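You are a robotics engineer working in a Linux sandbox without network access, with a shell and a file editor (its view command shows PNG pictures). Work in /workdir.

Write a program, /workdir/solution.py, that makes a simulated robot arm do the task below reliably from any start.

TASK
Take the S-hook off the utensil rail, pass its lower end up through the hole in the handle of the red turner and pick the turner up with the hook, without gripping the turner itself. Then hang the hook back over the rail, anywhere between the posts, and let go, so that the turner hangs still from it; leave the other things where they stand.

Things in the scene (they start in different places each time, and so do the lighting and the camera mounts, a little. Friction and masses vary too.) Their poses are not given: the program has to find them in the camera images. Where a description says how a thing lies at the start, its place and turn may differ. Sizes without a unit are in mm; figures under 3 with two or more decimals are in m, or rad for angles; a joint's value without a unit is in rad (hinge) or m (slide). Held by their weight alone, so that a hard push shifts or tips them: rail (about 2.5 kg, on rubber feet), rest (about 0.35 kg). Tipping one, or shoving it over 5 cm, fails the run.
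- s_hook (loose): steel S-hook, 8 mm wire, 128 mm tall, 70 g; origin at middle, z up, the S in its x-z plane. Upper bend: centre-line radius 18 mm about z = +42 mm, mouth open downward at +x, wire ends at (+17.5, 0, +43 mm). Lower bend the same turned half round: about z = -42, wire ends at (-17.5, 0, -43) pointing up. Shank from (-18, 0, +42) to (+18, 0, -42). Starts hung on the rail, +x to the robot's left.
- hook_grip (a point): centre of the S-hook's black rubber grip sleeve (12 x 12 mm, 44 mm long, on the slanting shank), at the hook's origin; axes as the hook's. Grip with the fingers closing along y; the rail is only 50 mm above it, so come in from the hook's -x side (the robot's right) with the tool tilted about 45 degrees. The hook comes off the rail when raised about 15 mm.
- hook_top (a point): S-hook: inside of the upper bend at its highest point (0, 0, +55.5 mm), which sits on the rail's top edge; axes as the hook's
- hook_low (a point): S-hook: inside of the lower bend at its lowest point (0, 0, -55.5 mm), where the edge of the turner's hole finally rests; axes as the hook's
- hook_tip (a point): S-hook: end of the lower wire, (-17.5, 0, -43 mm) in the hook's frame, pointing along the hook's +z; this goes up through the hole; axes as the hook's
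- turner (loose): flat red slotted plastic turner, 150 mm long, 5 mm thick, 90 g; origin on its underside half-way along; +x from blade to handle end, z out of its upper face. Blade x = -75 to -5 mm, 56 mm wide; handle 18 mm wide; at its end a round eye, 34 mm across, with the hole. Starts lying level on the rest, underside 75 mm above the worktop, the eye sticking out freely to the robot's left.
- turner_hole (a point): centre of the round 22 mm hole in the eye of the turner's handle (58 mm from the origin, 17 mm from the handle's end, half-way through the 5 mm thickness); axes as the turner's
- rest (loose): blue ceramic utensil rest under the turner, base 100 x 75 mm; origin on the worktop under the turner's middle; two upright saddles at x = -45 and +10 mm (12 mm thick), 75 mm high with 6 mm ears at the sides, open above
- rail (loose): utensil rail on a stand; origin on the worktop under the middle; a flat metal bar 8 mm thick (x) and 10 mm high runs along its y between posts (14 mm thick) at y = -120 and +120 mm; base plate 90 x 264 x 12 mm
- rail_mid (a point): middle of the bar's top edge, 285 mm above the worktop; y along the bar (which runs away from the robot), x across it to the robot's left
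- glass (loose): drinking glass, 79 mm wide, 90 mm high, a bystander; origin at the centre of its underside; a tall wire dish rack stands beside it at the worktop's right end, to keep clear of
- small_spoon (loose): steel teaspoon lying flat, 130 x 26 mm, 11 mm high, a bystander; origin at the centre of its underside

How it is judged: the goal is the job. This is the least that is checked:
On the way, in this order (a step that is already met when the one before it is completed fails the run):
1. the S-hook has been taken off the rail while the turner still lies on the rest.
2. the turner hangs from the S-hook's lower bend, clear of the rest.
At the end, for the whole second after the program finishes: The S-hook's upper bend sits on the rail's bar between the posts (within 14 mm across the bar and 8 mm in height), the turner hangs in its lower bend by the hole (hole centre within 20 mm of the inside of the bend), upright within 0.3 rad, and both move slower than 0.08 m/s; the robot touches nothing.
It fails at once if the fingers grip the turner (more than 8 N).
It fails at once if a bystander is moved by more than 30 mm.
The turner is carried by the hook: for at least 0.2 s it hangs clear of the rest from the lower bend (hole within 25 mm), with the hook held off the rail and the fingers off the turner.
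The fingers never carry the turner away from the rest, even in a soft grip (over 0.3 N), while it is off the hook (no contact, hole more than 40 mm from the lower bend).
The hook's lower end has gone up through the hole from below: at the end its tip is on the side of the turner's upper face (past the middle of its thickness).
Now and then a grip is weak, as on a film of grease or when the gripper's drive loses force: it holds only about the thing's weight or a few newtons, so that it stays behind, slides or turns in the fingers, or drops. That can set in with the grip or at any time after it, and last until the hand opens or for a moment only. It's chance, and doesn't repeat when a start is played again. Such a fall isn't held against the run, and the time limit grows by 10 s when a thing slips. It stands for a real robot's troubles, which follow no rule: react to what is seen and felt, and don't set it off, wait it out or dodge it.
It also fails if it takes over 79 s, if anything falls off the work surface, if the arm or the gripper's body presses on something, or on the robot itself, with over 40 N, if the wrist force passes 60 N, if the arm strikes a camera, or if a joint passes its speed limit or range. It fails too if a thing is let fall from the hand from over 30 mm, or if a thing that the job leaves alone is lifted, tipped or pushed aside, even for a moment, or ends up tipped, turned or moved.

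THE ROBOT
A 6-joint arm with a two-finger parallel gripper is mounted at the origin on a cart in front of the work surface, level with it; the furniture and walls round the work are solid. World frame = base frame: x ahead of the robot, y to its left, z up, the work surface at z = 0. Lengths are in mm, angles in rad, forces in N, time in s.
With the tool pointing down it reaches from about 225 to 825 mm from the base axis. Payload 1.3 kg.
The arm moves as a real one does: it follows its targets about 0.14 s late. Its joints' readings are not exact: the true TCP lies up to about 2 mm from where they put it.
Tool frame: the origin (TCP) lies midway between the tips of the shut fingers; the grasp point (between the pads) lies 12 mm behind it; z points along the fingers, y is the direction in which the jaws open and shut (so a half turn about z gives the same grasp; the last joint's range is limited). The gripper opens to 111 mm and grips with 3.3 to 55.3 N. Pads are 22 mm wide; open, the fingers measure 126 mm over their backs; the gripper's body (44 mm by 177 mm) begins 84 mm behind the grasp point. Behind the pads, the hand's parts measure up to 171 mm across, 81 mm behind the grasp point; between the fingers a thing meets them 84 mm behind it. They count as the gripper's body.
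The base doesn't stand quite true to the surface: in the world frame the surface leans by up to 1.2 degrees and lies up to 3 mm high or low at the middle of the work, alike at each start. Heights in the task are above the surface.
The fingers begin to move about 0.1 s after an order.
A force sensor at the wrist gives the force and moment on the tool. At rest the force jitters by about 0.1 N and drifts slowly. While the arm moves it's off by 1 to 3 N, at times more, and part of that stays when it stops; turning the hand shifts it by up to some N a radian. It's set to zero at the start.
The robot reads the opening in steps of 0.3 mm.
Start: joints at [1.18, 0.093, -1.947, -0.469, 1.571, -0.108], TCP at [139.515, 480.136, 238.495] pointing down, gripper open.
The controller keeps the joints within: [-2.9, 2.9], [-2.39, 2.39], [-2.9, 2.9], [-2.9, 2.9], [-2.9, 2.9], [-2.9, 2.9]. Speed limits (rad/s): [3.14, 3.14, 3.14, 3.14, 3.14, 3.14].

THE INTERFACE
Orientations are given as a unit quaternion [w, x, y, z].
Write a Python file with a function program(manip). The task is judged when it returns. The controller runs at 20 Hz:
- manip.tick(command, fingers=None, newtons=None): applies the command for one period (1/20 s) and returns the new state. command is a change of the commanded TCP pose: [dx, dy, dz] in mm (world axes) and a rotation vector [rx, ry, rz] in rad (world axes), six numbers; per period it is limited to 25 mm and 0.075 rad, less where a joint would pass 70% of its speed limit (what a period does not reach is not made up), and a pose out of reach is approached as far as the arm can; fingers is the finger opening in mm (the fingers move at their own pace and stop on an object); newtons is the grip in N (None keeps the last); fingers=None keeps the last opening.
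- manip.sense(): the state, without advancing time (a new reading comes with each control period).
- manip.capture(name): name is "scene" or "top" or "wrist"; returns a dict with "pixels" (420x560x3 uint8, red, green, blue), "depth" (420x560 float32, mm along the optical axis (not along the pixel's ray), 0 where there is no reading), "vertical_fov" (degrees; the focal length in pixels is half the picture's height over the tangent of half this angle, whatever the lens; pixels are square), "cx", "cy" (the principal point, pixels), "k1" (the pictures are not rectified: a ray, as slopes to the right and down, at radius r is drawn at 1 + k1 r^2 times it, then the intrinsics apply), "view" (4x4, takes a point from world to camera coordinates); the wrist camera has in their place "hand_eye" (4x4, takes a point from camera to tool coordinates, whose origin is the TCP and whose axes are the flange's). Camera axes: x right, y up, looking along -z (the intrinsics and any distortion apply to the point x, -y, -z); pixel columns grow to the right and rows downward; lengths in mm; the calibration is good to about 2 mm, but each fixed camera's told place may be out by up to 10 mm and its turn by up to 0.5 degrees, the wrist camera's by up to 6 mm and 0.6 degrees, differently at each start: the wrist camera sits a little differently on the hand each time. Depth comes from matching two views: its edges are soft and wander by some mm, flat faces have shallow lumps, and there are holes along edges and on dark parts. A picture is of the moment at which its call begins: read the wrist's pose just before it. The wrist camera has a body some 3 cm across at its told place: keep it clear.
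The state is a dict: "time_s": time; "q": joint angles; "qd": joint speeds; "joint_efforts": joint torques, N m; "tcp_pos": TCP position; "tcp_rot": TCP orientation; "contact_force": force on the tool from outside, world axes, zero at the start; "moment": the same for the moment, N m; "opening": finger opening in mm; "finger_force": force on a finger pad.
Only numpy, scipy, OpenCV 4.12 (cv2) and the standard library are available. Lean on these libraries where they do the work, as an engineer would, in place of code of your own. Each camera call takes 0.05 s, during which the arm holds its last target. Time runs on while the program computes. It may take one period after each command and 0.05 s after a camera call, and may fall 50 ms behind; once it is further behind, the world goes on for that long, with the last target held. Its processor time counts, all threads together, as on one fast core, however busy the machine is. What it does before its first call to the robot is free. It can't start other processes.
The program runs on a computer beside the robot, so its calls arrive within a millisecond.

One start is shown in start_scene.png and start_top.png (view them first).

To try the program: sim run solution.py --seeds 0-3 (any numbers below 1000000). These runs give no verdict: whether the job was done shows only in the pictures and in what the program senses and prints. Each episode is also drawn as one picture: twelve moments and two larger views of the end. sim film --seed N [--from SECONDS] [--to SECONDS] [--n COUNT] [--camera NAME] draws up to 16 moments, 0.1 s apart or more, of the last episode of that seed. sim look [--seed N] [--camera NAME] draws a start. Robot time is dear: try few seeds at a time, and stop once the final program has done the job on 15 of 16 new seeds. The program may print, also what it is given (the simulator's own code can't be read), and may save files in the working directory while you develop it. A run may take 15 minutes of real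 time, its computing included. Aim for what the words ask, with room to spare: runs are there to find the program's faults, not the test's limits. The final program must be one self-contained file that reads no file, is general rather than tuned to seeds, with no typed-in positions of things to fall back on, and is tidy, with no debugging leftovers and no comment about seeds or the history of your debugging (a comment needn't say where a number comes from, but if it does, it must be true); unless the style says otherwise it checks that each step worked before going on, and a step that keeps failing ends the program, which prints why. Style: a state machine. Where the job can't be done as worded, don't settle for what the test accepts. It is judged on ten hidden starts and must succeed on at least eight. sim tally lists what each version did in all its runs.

View /workdir/start_scene.png

View /workdir/start_top.png

```bash
cd /workdir; ls -la; sim --help; sim run --help; sim film --help; sim look --help; nproc; python3 -c "import cv2,scipy,numpy;print(cv2.__version__,scipy.__version__,numpy.__version__)"; python3 -c "import matplotlib"
```

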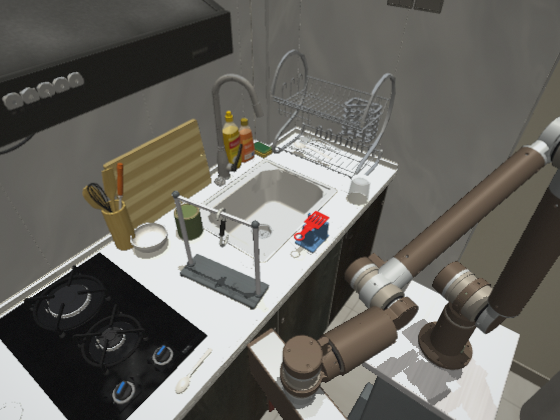

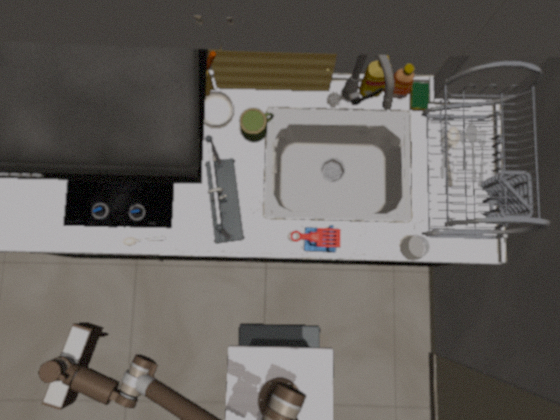

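```text
total 692
drwxr-xr-x  3 agent agent   4096 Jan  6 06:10 .
drwxr-xr-x 23 root  root    4096 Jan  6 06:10 ..
drwxr-xr-x  2 agent agent   4096 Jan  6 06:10 pics
-rw-r--r--  1 agent agent 316462 Jan  1  1970 start_scene.png
-rw-r--r--  1 agent agent 373762 Jan  1  1970 start_top.png
usage: sim [-h] {run,look,film,tally} ...

positional arguments:
  {run,look,film,tally}

options:
  -h, --help            show this help message and exit
usage: sim run [-h] [--seeds SEEDS] [--film] program

positional arguments:
  program

options:
  -h, --help     show this help message and exit
  --seeds SEEDS
  --film
usage: sim film [-h] [--seed SEED] [--from START] [--to STOP] [--n N]
                [--camera CAMERA]

options:
  -h, --help       show this help message and exit
  --seed SEED
  --from START
  --to STOP
  --n N
  --camera CAMERA
usage: sim look [-h] [--seed SEED] [--camera CAMERA]

options:
  -h, --help       show this help message and exit
  --seed SEED
  --camera CAMERA
4
4.12.0 1.16.1 2.3.5
Traceback (most recent call last):
  File "<string>", line 1, in <module>
    import matplotlib
ModuleNotFoundError: No module named 'matplotlib'
```

```bash
cd /workdir; mkdir -p d; cat > p0.py <<'E'
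import numpy as np, pickle, time
def program(m):
    s=m.sense(); print(s)
    out={'s':s}
    for n in ['scene','top','wrist']:
        c=m.capture(n); out[n]=c
        print(n,{k:v for k,v in c.items() if k not in('pixels','depth')})
    pickle.dump(out,open('d/start_%d.pkl'%(time.time()*1000),'wb'))
E
sim run p0.py --seeds 0-3; ls d pics; sim tally
```

```text
seed 0: ran (1.45 s)
  peaks (forces smoothed over 0.04 s; joint_speed as a share of its limit): {'wrist_N': 0.03, 'joint_speed': 0.0}
  printed:
    {'time_s': 0.0, 'q': array([ 1.1760775 ,  0.09282532, -1.95407811, -0.45966693,  1.56624588,
           -0.10770915]), 'qd': array([ 0.0005828 , -0.00106633, -0.00193351, -0.0011918 , -0.00240992,
           -0.00013787]), 'joint_efforts': array([ 1.53221644e-01, -1.64451422e+01,  7.98667811e+00, -1.58610741e+00,
            2.86275289e-02,  2.99796364e-03]), 'tcp_pos': array([140.70300753, 474.75136063, 233.85293739]), 'tcp_rot': array([ 0.00614329,  0.80092331,  0.5987062 , -0.00591644]), 'contact_force': array([0., 0., 0.]), 'moment': array([-6.74731733e-05, -9.49369104e-04,  5.74283244e-04]), 'finger_force': 0.0, 'opening': 111.078}
    scene {'vertical_fov': 58.56852683443864, 'cx': 274.16273323162835, 'cy': 211.25175829933664, 'k1': 0.006715274418578408, 'view': array([[-7.98237739e-01, -6.01824581e-01, -2.49736988e-02,
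             4.27627180e+02],
           [ 3.86597859e-01, -5.43681985e-01,  7.44951001e-01,
            -3.31820349e+02],
           [-4.61907574e-01,  5.84993225e-01,  6.66651573e-01,
            -9.47058978e+02],
           [ 0.00000000e+00,  0.00000000e+00,  0.00000000e+00,
             1.00000000e+00]])}
    top {'vertical_fov': 43.225424378107995, 'cx': 282.01324041301416, 'cy': 205.32394129057903, 'k1': 0.06171201127700269, 'view': array([[-2.80629388e-04, -9.99956163e-01,  9.35915729e-03,
             3.51467973e+01],
           [ 9.87902172e-01,  1.17417829e-03,  1.55073919e-01,
            -5.84911750e+02],
           [-1.55078111e-01,  9.28945011e-03,  9.87858535e-01,
            -1.59526785e+03],
           [ 0.00000000e+00,  0.00000000e+00,  0.00000000e+00,
             1.00000000e+00]])}
    wrist {'vertical_fov': 69.6408875948665, 'cx': 279.00904983468445, 'cy': 209.88263915710382, 'k1': -0.021596870968138275, 'hand_eye': array([[ 6.42203893e-04,  9.68839017e-01,  2.47690425e-01,
             6.99236196e+01],
           [ 9.99999741e-01, -7.02864399e-04,  1.56480522e-04,
            -8.35225526e+00],
           [ 3.25697217e-04,  2.47690261e-01, -9.68839217e-01,
            -1.65356412e+02],
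           [ 0.00000000e+00,  0.00000000e+00,  0.00000000e+00,
             1.00000000e+00]])}
seed 1: ran (1.45 s)
  peaks (forces smoothed over 0.04 s; joint_speed as a share of its limit): {'wrist_N': 0.03, 'joint_speed': 0.0}
  printed:
    {'time_s': 0.0, 'q': array([ 1.17608431,  0.09283157, -1.95408762, -0.45967372,  1.56624781,
           -0.10769112]), 'qd': array([-0.00051945, -0.00028932, -0.00169842, -0.00059475,  0.00065731,
            0.00125292]), 'joint_efforts': array([ 1.54839043e-01, -1.64549226e+01,  7.99036958e+00, -1.58499977e+00,
            3.68694309e-02,  6.96014722e-03]), 'tcp_pos': array([140.69863687, 474.75072013, 233.84658741]), 'tcp_rot': array([ 0.00614482,  0.80092663,  0.59870169, -0.00592071]), 'contact_force': array([0., 0., 0.]), 'moment': array([0.01100373, 0.0073354 , 0.00414633]), 'finger_force': 0.0, 'opening': 111.078}
    scene {'vertical_fov': 58.56852683443864, 'cx': 274.16273323162835, 'cy': 211.25175829933664, 'k1': 0.006715274418578408, 'view': array([[-7.65015099e-01, -6.43926018e-01, -1.05443098e-02,
             4.66571474e+02],
           [ 4.22241846e-01, -5.13871821e-01,  7.46758043e-01,
            -3.50089333e+02],
           [-4.86275357e-01,  5.66828929e-01,  6.65012213e-01,
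            -9.34996125e+02],
           [ 0.00000000e+00,  0.00000000e+00,  0.00000000e+00,
             1.00000000e+00]])}
    top {'vertical_fov': 43.225424378107995, 'cx': 282.01324041301416, 'cy': 205.32394129057903, 'k1': 0.06171201127700269, 'view': array([[-1.90878523e-02, -9.99786288e-01,  7.93924328e-03,
             3.44445191e+01],
           [ 9.90781771e-01, -1.78495772e-02,  1.34286542e-01,
            -5.44370592e+02],
           [-1.34116131e-01,  1.04292992e-02,  9.90910739e-01,
            -1.60034092e+03],
           [ 0.00000000e+00,  0.00000000e+00,  0.00000000e+00,
             1.00000000e+00]])}
    wrist {'vertical_fov': 69.6408875948665, 'cx': 279.00904983468445, 'cy': 209.88263915710382, 'k1': -0.021596870968138275, 'hand_eye': array([[ 6.42203893e-04,  9.68839017e-01,  2.47690425e-01,
             6.99234732e+01],
           [ 9.99999741e-01, -7.02864399e-04,  1.56480522e-04,
            -8.35078370e+00],
           [ 3.25697217e-04,  2.47690261e-01, -9.68839217e-01,
            -1.65353670e+02],
           [ 0.00000000e+00,  0.00000000e+00,  0.00000000e+00,
             1.00000000e+00]])}
seed 2: ran (1.45 s)
  peaks (forces smoothed over 0.04 s; joint_speed as a share of its limit): {'wrist_N': 0.03, 'joint_speed': 0.0}
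  printed:
    {'time_s': 0.0, 'q': array([ 1.17609349,  0.0928318 , -1.95408323, -0.45966757,  1.56624039,
           -0.10768565]), 'qd': array([-7.18218738e-04, -1.28450040e-03,  6.76321207e-04,  4.66899124e-05,
           -1.15034289e-04, -1.30990721e-03]), 'joint_efforts': array([ 1.53248438e-01, -1.64614971e+01,  7.98638664e+00, -1.58625610e+00,
            2.93042996e-02, -5.35802954e-03]), 'tcp_pos': array([140.69592214, 474.75163575, 233.84752203]), 'tcp_rot': array([ 0.00614856,  0.80092549,  0.59870319, -0.00591964]), 'contact_force': array([0., 0., 0.]), 'moment': array([-0.00016892,  0.0015986 ,  0.00120549]), 'finger_force': 0.0, 'opening': 111.078}
    scene {'vertical_fov': 58.56852683443864, 'cx': 274.16273323162835, 'cy': 211.25175829933664, 'k1': 0.006715274418578408, 'view': array([[-7.73302418e-01, -6.34010549e-01, -5.83046065e-03,
             4.27370415e+02],
           [ 4.20789876e-01, -5.20072537e-01,  7.43276824e-01,
            -3.45630271e+02],
           [-4.74277609e-01,  5.72324366e-01,  6.68958571e-01,
            -9.48289209e+02],
           [ 0.00000000e+00,  0.00000000e+00,  0.00000000e+00,
             1.00000000e+00]])}
    top {'vertical_fov': 43.225424378107995, 'cx': 282.01324041301416, 'cy': 205.32394129057903, 'k1': 0.06171201127700269, 'view': array([[-2.97597735e-02, -9.99556959e-01, -4.91668114e-04,
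             4.24175445e+01],
           [ 9.87630551e-01, -2.94804407e-02,  1.54002589e-01,
            -5.70457980e+02],
           [-1.53948854e-01,  4.09749571e-03,  9.88070322e-01,
            -1.62339821e+03],
           [ 0.00000000e+00,  0.00000000e+00,  0.00000000e+00,
             1.00000000e+00]])}
    wrist {'vertical_fov': 69.6408875948665, 'cx': 279.00904983468445, 'cy': 209.88263915710382, 'k1': -0.021596870968138275, 'hand_eye': array([[ 6.42203893e-04,  9.68839017e-01,  2.47690425e-01,
             6.99277292e+01],
           [ 9.99999741e-01, -7.02864399e-04,  1.56480522e-04,
            -8.35141742e+00],
           [ 3.25697217e-04,  2.47690261e-01, -9.68839217e-01,
            -1.65349423e+02],
           [ 0.00000000e+00,  0.00000000e+00,  0.00000000e+00,
             1.00000000e+00]])}
seed 3: ran (1.45 s)
  peaks (forces smoothed over 0.04 s; joint_speed as a share of its limit): {'wrist_N': 0.03, 'joint_speed': 0.0}
  printed:
    {'time_s': 0.0, 'q': array([ 1.17608688,  0.09283057, -1.95409005, -0.45966834,  1.56625699,
           -0.10769471]), 'qd': array([-0.00098072,  0.0002261 , -0.00016286,  0.00036398, -0.00139574,
           -0.00093559]), 'joint_efforts': array([ 1.47005939e-01, -1.64725429e+01,  7.98470634e+00, -1.57788842e+00,
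            3.28238763e-02, -1.05502244e-03]), 'tcp_pos': array([140.69468894, 474.74986864, 233.84513504]), 'tcp_rot': array([ 0.0061426 ,  0.80092479,  0.59870412, -0.00592598]), 'contact_force': array([0., 0., 0.]), 'moment': array([-0.00866262,  0.00135681,  0.00660374]), 'finger_force': 0.0, 'opening': 111.078}
    scene {'vertical_fov': 58.56852683443864, 'cx': 274.16273323162835, 'cy': 211.25175829933664, 'k1': 0.006715274418578408, 'view': array([[-7.59455491e-01, -6.50429383e-01,  1.29990392e-02,
             4.36933555e+02],
           [ 4.39967828e-01, -4.98791974e-01,  7.46749541e-01,
            -3.64611994e+02],
           [-4.79224027e-01,  5.72842198e-01,  6.64978306e-01,
            -9.50034504e+02],
           [ 0.00000000e+00,  0.00000000e+00,  0.00000000e+00,
             1.00000000e+00]])}
    top {'vertical_fov': 43.225424378107995, 'cx': 282.01324041301416, 'cy': 205.32394129057903, 'k1': 0.06171201127700269, 'view': array([[-1.22914554e-02, -9.99904027e-01,  6.39192896e-03,
             2.52810031e+01],
           [ 9.90028507e-01, -1.12724478e-02,  1.40415409e-01,
            -5.62716802e+02],
           [-1.40329880e-01,  8.05410161e-03,  9.90072046e-01,
            -1.62342770e+03],
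           [ 0.00000000e+00,  0.00000000e+00,  0.00000000e+00,
             1.00000000e+00]])}
    wrist {'vertical_fov': 69.6408875948665, 'cx': 279.00904983468445, 'cy': 209.88263915710382, 'k1': -0.021596870968138275, 'hand_eye': array([[ 6.42203893e-04,  9.68839017e-01,  2.47690425e-01,
             6.99246773e+01],
           [ 9.99999741e-01, -7.02864399e-04,  1.56480522e-04,
            -8.35215930e+00],
           [ 3.25697217e-04,  2.47690261e-01, -9.68839217e-01,
            -1.65354877e+02],
           [ 0.00000000e+00,  0.00000000e+00,  0.00000000e+00,
             1.00000000e+00]])}
4 run
d:
start_1799215827227.pkl
start_1799215827255.pkl
start_1799215827386.pkl
start_1799215827389.pkl

pics:
version 1, p0.py: 4 runs, on seeds 0-3; peak wrist force 0 N, highest fall 0 mm, largest shift of a thing to be left alone 0 mm
The program as it stands hasn't run.
```

```bash
cd /workdir; cat > v.py <<'E'
import numpy as np, cv2, pickle, glob
from scipy.spatial.transform import Rotation as Rot
def q2R(q): return Rot.from_quat([q[1],q[2],q[3],q[0]]).as_matrix()
def cloud(c,s=None):
    H,W=c['depth'].shape; f=H/2/np.tan(np.radians(c['vertical_fov'])/2)
    u,v=np.meshgrid(np.arange(W),np.arange(H)); xd=(u-c['cx'])/f; yd=(v-c['cy'])/f
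    x,y=xd.copy(),yd.copy()
    for _ in range(6):
        k=1+c['k1']*(x*x+y*y); x=xd/k;y=yd/k
    d=c['depth']; P=np.stack([x*d,-y*d,-d],-1)
    if 'view' in c: T=np.linalg.inv(c['view'])
    else:
        T=np.eye(4);T[:3,:3]=q2R(s['tcp_rot']);T[:3,3]=s['tcp_pos'];T=T@c['hand_eye']
    return P@T[:3,:3].T+T[:3,3],T
def col(z,lo,hi,valid):
    im=cv2.applyColorMap(np.clip((z-lo)/(hi-lo)*255,0,255).astype(np.uint8),cv2.COLORMAP_TURBO); im[~valid]=0; return im
E
cat > v1.py <<'E'
from v import *
rows=[]
for f in sorted(glob.glob('d/start*')):
    o=pickle.load(open(f,'rb')); r=[]
    for n in ['scene','top']:
        P,T=cloud(o[n]); print(n,T[:3,3])
        r+=[o[n]['pixels'][...,::-1],col(P[...,2],-50,350,o[n]['depth']>0)]
    rows.append(np.hstack(r))
cv2.imwrite('d/a.png',np.vstack(rows))
E
python3 v1.py
```

View /workdir/d/a.png

```text
scene [ 26.171955   633.93355974 893.75693021]
top [ 314.74377153   32.23326634 1691.90445651]
scene [ 50.09101463 650.51931988 888.13554135]
top [ 325.37839839   41.41080727 1658.62318382]
scene [ 36.96977386 646.54873995 898.34645843]
top [ 329.60100133   32.01063271 1686.16290211]
scene [ 32.17547432 630.97488772 889.22769133]
top [ 330.45432664   50.65120837 1666.27457868]
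```

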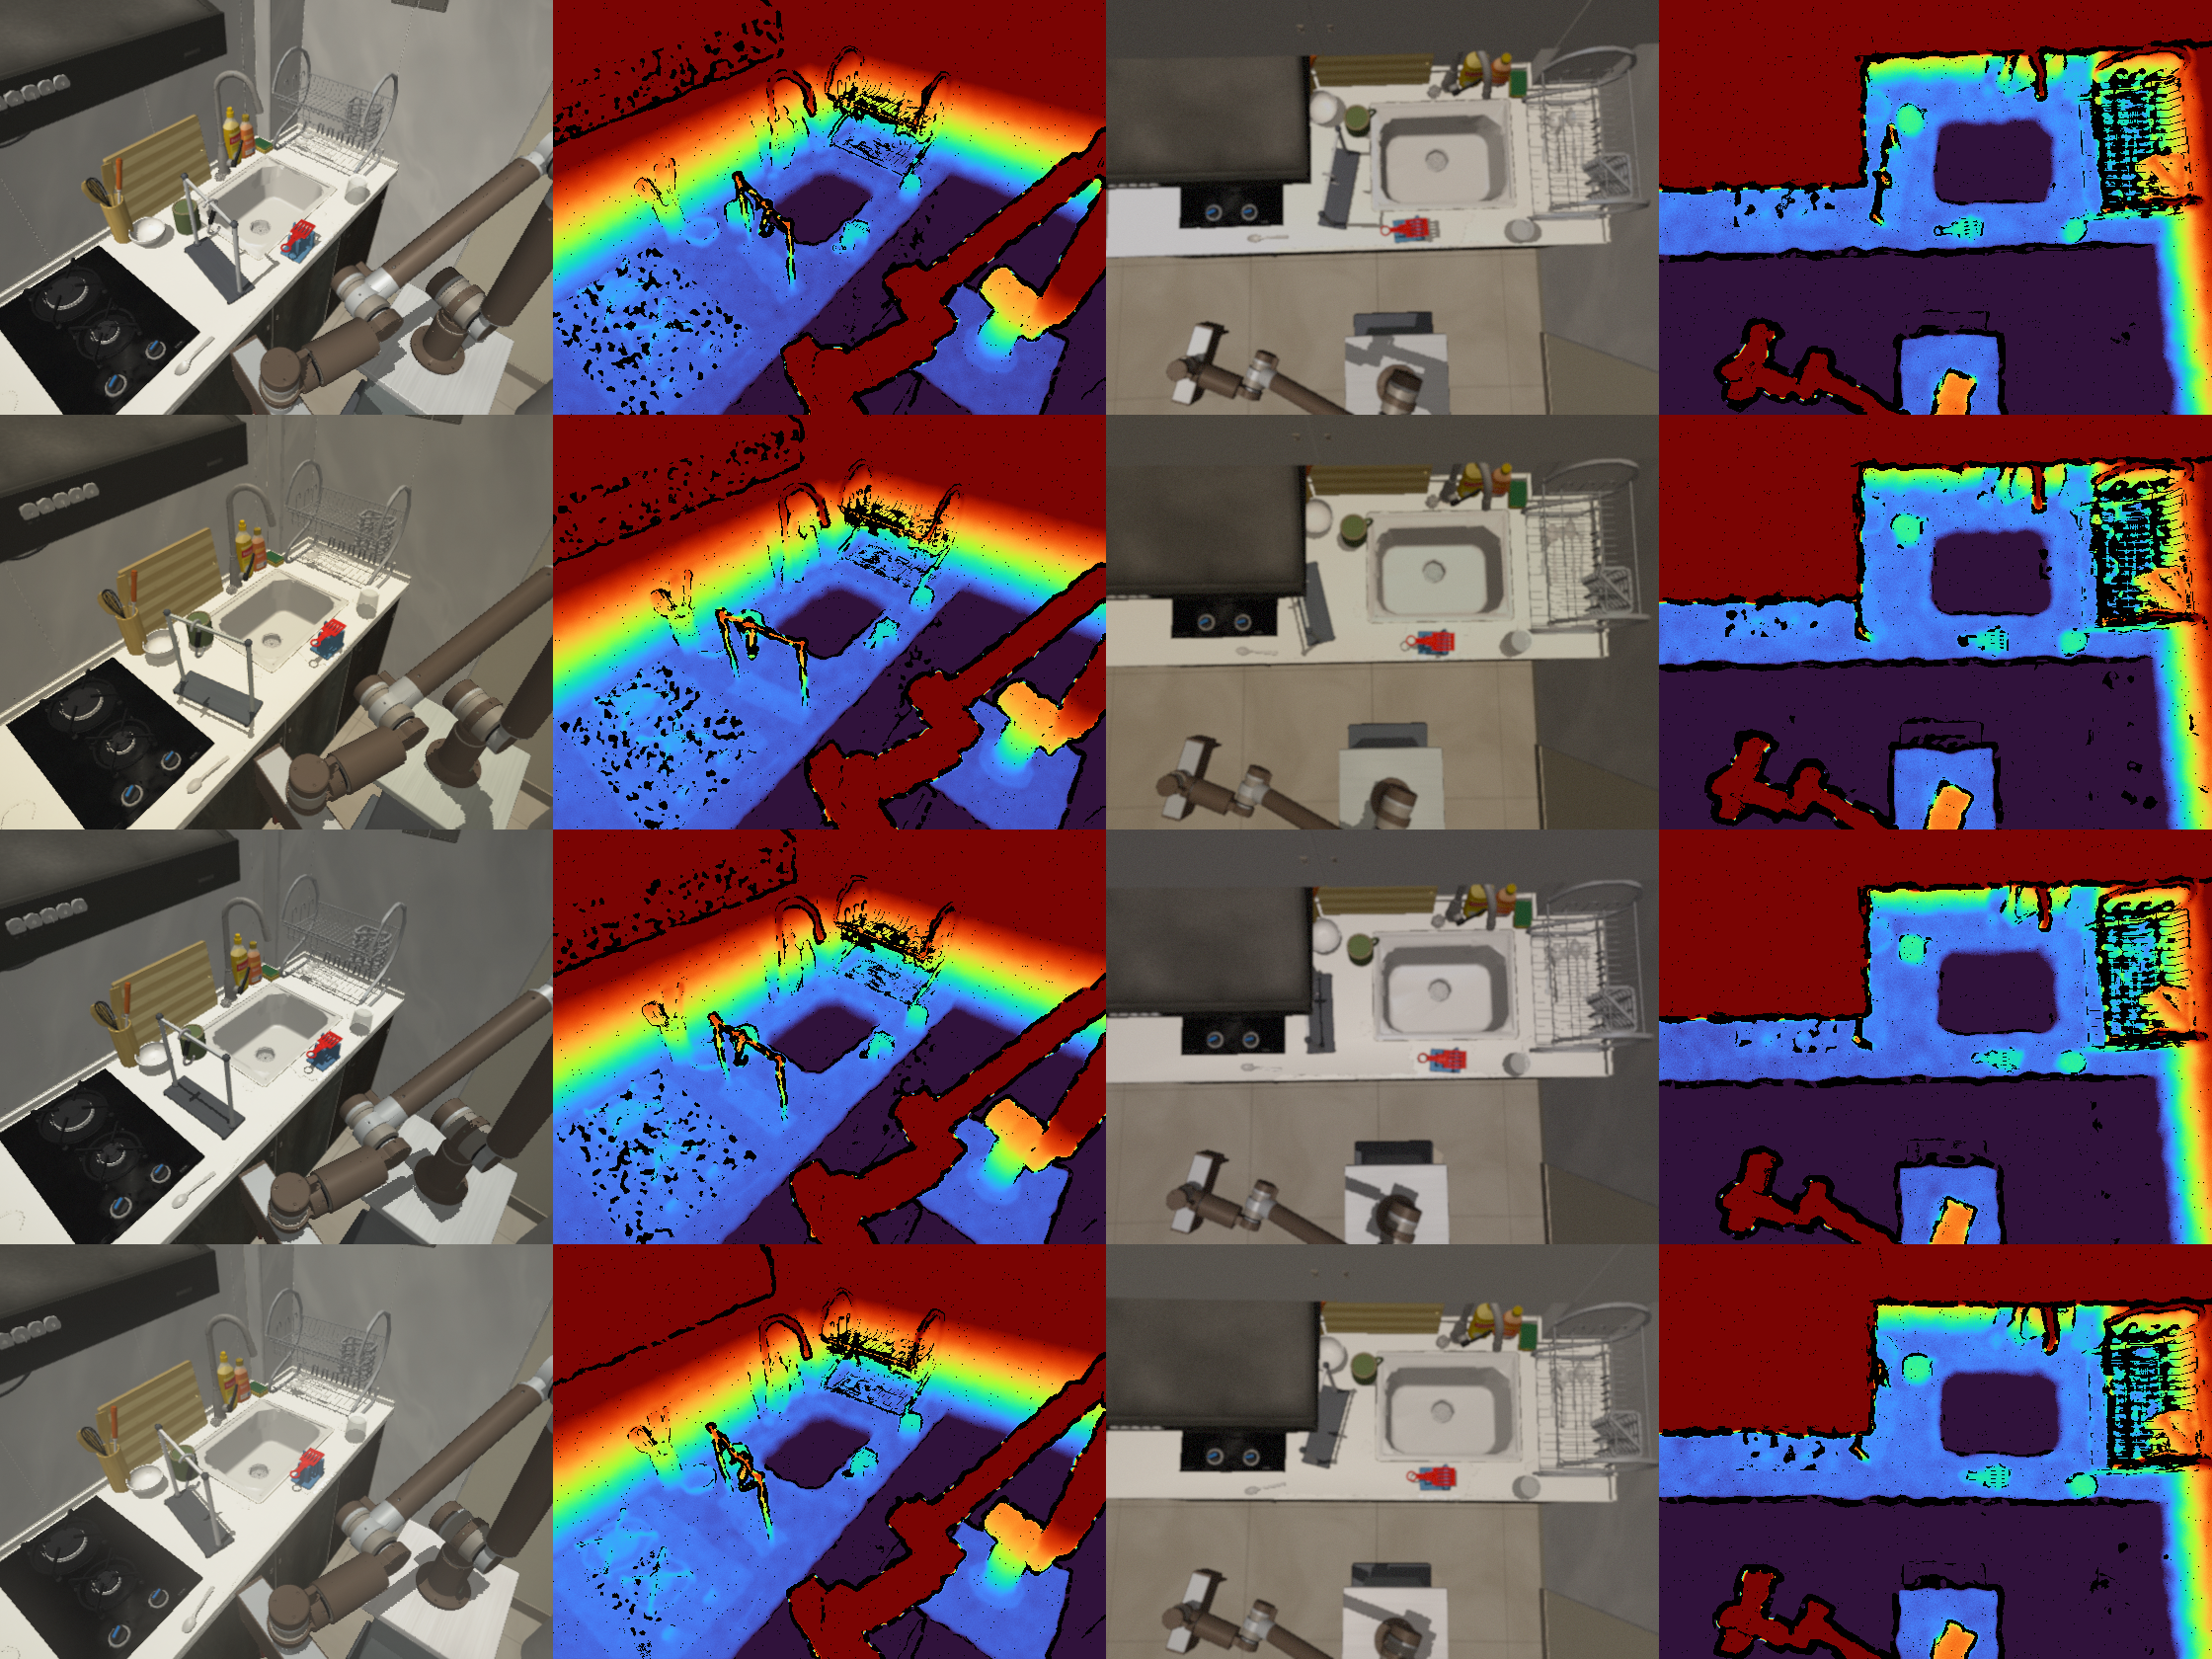

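```bash
cd /workdir; cat > v2.py <<'E'
from v import *
rows=[]
for f in sorted(glob.glob('d/start*')):
    o=pickle.load(open(f,'rb'))
    im=np.zeros((700,1000,3),np.uint8); im2=np.zeros((700,1000,3),np.uint8)
    for n in ['scene','top']:
        P,T=cloud(o[n]); ok=o[n]['depth']>0; p=P[ok]; c=o[n]['pixels'][ok][:,::-1]
        k=(p[:,2]<600)&(p[:,2]>-30); pp=p[k]; cc=c[k]; i=np.argsort(pp[:,2]); pp=pp[i]; cc=cc[i]
        cz=col(pp[:,2][None],-30,400,np.ones((1,len(pp)),bool))[0]
        for a,b in zip(pp,cz): cv2.circle(im,(int(500-a[1]*.7),int(700-a[0]*.7)),1,b.tolist(),-1)
        k=(p[:,0]>330); 
        for a,b in zip(p[k],c[k]): 
            if a[0]<900: cv2.circle(im2,(int(500-a[1]*.7),int(680-a[2]*.7)),1,b.tolist(),-1)
        r=(c[:,2]>120)&(c[:,1]<70)&(c[:,0]<70)&(p[:,0]<600); print(n,'red',np.median(p[r],0))
        if n=='scene':
            k=(p[:,2]>250)&(p[:,2]<320)&(p[:,0]>330)&(p[:,0]<800)&(abs(p[:,1]-200)<200); print('rail',p[k].min(0),p[k].max(0))
            k=(p[:,2]>400)&(p[:,0]>330)&(p[:,0]<850)&(p[:,1]>0); print('hood',np.percentile(p[k],1,axis=0),p[k].max(0))
    for g in range(-700,701,100):
        cv2.line(im,(int(500-g*.7),0),(int(500-g*.7),700),(90,90,90)); cv2.line(im2,(int(500-g*.7),0),(int(500-g*.7),700),(90,90,90))
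    for g in range(0,1000,100):
        cv2.line(im,(0,int(700-g*.7)),(1000,int(700-g*.7)),(90,90,90));cv2.line(im2,(0,int(680-g*.7)),(1000,int(680-g*.7)),(90,90,90))
    rows.append(np.hstack([im,im2]))
cv2.imwrite('d/a.png',np.vstack(rows[:2]))
E
python3 v2.py
```

View /workdir/d/a.png

```text
scene red [473.43603029 -44.77379473  64.63552167]
rail [492.81565311 149.37725161 251.16930804] [750.05983979 206.36686555 280.17952657]
hood [497.75513997 180.83217254 663.03558766] [827.62097949 543.94684621 774.92827766]
top red [483.58053097 -55.17028266  75.71525686]
scene red [ 480.14906479 -143.25011752   69.26731492]
rail [486.19189466 200.6164614  250.07023659] [753.66620396 277.49843068 285.35598891]
hood [503.9074141  182.71138028 660.28878158] [849.45776369 574.21298965 777.67016244]
top red [ 465.35840391 -135.95756703   73.78402286]
scene red [ 476.80052617 -166.61468071   79.1877756 ]
rail [506.64056947 220.25636254 250.15207676] [781.73265987 255.07552243 292.89394196]
hood [500.86298687 183.73703436 667.53154894] [849.3121164  565.93966739 779.61735374]
top red [ 473.62406754 -181.00901653   78.20387105]
scene red [nan nan nan]
rail [520.21656731 184.91469892 250.24096694] [779.80973954 258.76926556 292.65481645]
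hood [497.67860912 174.1751032  669.31887178] [848.75016685 523.31424524 780.0099652 ]
top red [ 489.33197492 -130.10583272   77.99614191]
numpy/_core/fromnumeric.py:3860: RuntimeWarning: Mean of empty slice.
  return _methods._mean(a, axis=axis, dtype=dtype,
numpy/_core/_methods.py:136: RuntimeWarning: invalid value encountered in divide
  ret = um.true_divide(
```

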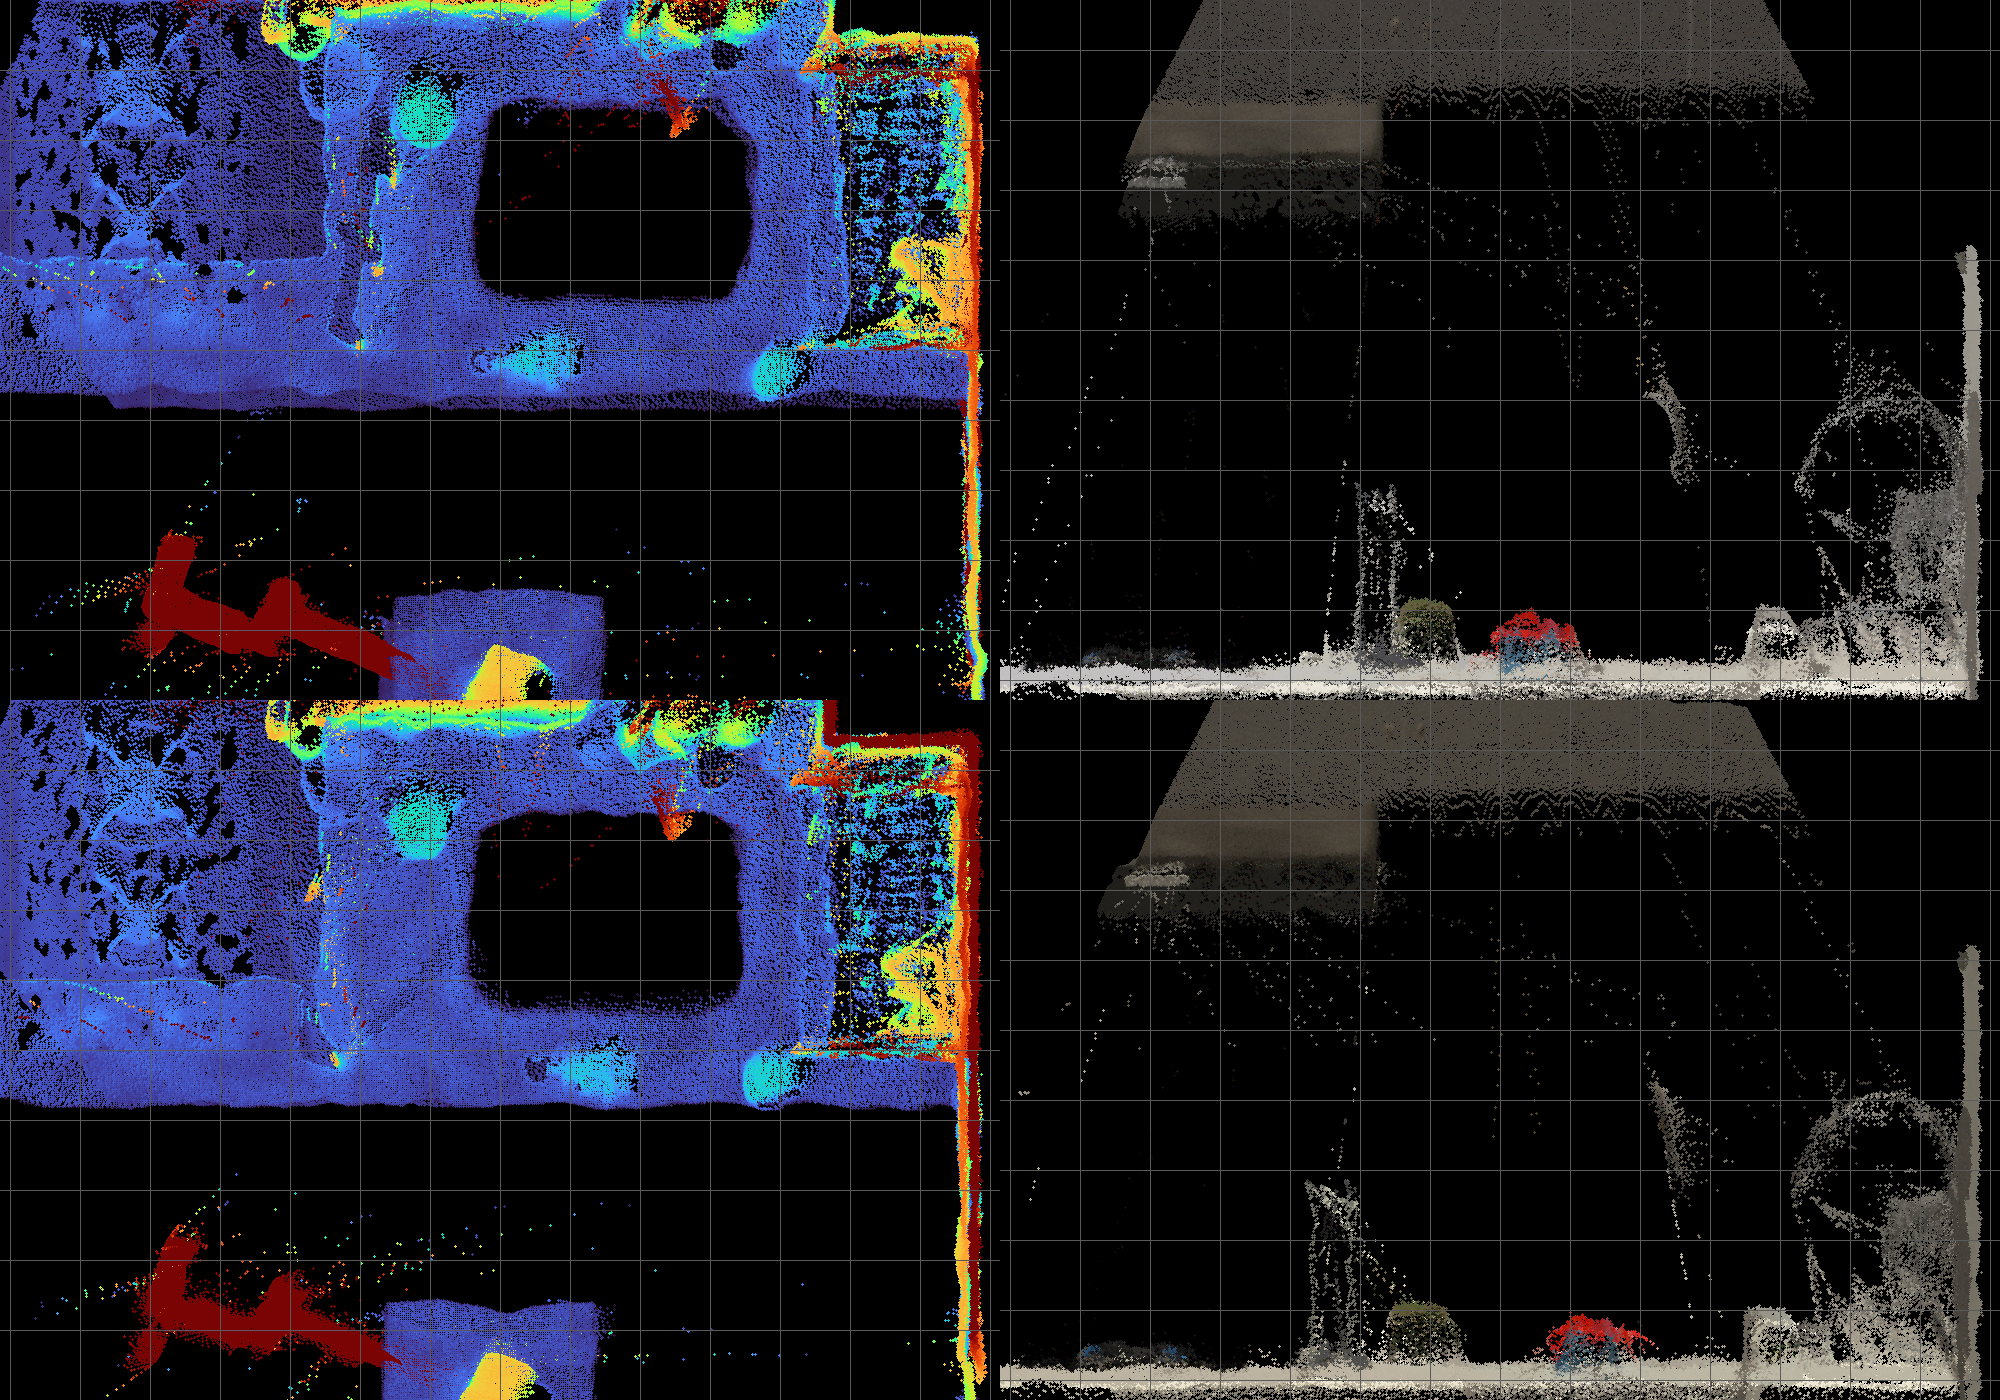

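```bash
cd /workdir; cat > lib0.py <<'E'
import numpy as np, pickle, time
from scipy.spatial.transform import Rotation as Rot
def q2R(q): return Rot.from_quat([q[1],q[2],q[3],q[0]]).as_matrix()
def toolR(yaw,tilt,up=False):
    h=np.array([np.cos(yaw),np.sin(yaw),0]); Z=np.array([0,0,1.])
    z=h*np.sin(tilt)-Z*np.cos(tilt); x=-(h*np.cos(tilt)+Z*np.sin(tilt))
    if up: x=-x
    return np.column_stack([x,np.cross(z,x),z])
class A:
    def __init__(s,m):
        s.m=m; s.s=m.sense(); s.p=s.s['tcp_pos'].copy(); s.R=q2R(s.s['tcp_rot']); s.log=[]; s.shots=[]
    def step(s,p,R,**k):
        s.s=s.m.tick(np.r_[p-s.p,Rot.from_matrix(R@s.R.T).as_rotvec()],**k); s.p=p.copy(); s.R=R.copy(); s.log.append(dict(s.s,cp=p,cR=R))
    def wait(s,t,**k):
        for _ in range(int(t*20)): s.step(s.p,s.R,**k)
    def move(s,p,R=None,v=250,w=.8):
        p=np.array(p,float); R=s.R if R is None else R
        p0,R0=s.p,s.R; rv=Rot.from_matrix(R@R0.T).as_rotvec()
        T=max(np.linalg.norm(p-p0)/v,np.linalg.norm(rv)/w,.2)*1.5; n=int(T*20)+1
        for i in range(1,n+1):
            u=i/n; u=u*u*(3-2*u); s.step(p0+(p-p0)*u,Rot.from_rotvec(rv*u).as_matrix()@R0)
    def shot(s,names=('wrist',),tag=''):
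        for n in names:
            st=s.m.sense(); s.shots.append((tag,n,st,s.m.capture(n)))
        print(tag,round(st['time_s'],2),st['q'].round(2),(st['tcp_pos']-s.p).round(1),Rot.from_matrix(q2R(st['tcp_rot'])@s.R.T).as_rotvec().round(3),st['contact_force'].round(2))
    def save(s,n): pickle.dump((s.log,s.shots),open('d/%s.pkl'%n,'wb'))
E
cat > p1.py <<'E'
exec(open('lib0.py').read())
def program(m):
    a=A(m); d=np.radians
    a.move([340,230,290],toolR(d(180),0))
    a.move([430,0,300],toolR(d(120),d(20)))
    a.move([480,-20,200],toolR(d(90),d(20))); a.wait(.5); a.shot(('wrist','scene'),'turner')
    a.move([620,40,330],toolR(d(90),d(45))); a.wait(.5); a.shot(('wrist','scene','top'),'far')
    a.move([620,100,270],toolR(d(90),d(45))); a.wait(.5); a.shot(('wrist','scene'),'near')
    a.wait(1.5,fingers=12); a.shot(('wrist',),'closed')
    a.wait(1,fingers=111)
    a.move([540,80,270],toolR(d(55),d(55))); a.wait(.5); a.shot(('wrist','scene'),'side')
    a.move([480,20,170],toolR(d(90),d(45))); a.wait(.5); a.shot(('wrist','scene','top'),'t2')
    a.save('e1')
E
sim run p1.py --seeds 0; cat > v3.py <<'E'
from v import *
import sys
log,sh=pickle.load(open('d/%s.pkl'%sys.argv[1],'rb'))
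ims=[]
for t,n,s,c in sh:
    ims.append(c['pixels'][...,::-1].copy()); cv2.putText(ims[-1],t,(5,20),0,.7,(0,255,255),2)
    if n=='wrist': ims.append(col(c['depth'],80,500,c['depth']>0))
while len(ims)%4: ims.append(ims[0]*0)
cv2.imwrite('d/a.png',np.vstack([np.hstack(ims[i:i+4]) for i in range(0,len(ims),4)]))
E
python3 v3.py e1
```

View /workdir/d/a.png

```text
seed 0: ran (16.7 s)
  peaks (forces smoothed over 0.04 s; joint_speed as a share of its limit): {'wrist_N': 1.72, 'joint_speed': 0.45}
  printed:
    turner 6.1 [-0.29  0.1  -2.04 -0.48  1.89  1.26] [-0.9  5.3  5. ] [-0.017 -0.005  0.003] [-0.15 -4.26 -0.76]
    far 8.0 [-0.26  0.35 -1.4   0.07  2.31  1.21] [-1.3  5.4  4.4] [-0.017 -0.004  0.001] [-0.27 -3.95 -1.75]
    near 9.15 [-0.16  0.37 -1.59 -0.23  2.33  1.34] [-1.3  7.6  5.3] [-0.017 -0.006  0.005] [-0.22 -3.93 -1.6 ]
    closed 10.7 [-0.17  0.37 -1.59 -0.23  2.33  1.34] [-0.7  2.7  4.2] [-0.017 -0.004 -0.004] [ 0.02 -3.9  -1.36]
    side 13.5 [-0.27  0.22 -2.27 -1.36  2.44  2.12] [-1.   4.8  4.1] [-0.015  0.008 -0.002] [-1.5  -3.36 -1.97]
    t2 15.35 [-0.37  0.21 -2.07 -0.37  2.28  1.07] [-1.3  5.5  4.7] [-0.017 -0.006  0.002] [-0.33 -4.23 -1.57]
seed 0 drawn, picture: /workdir/pics/film_5_0.png
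1 run
```

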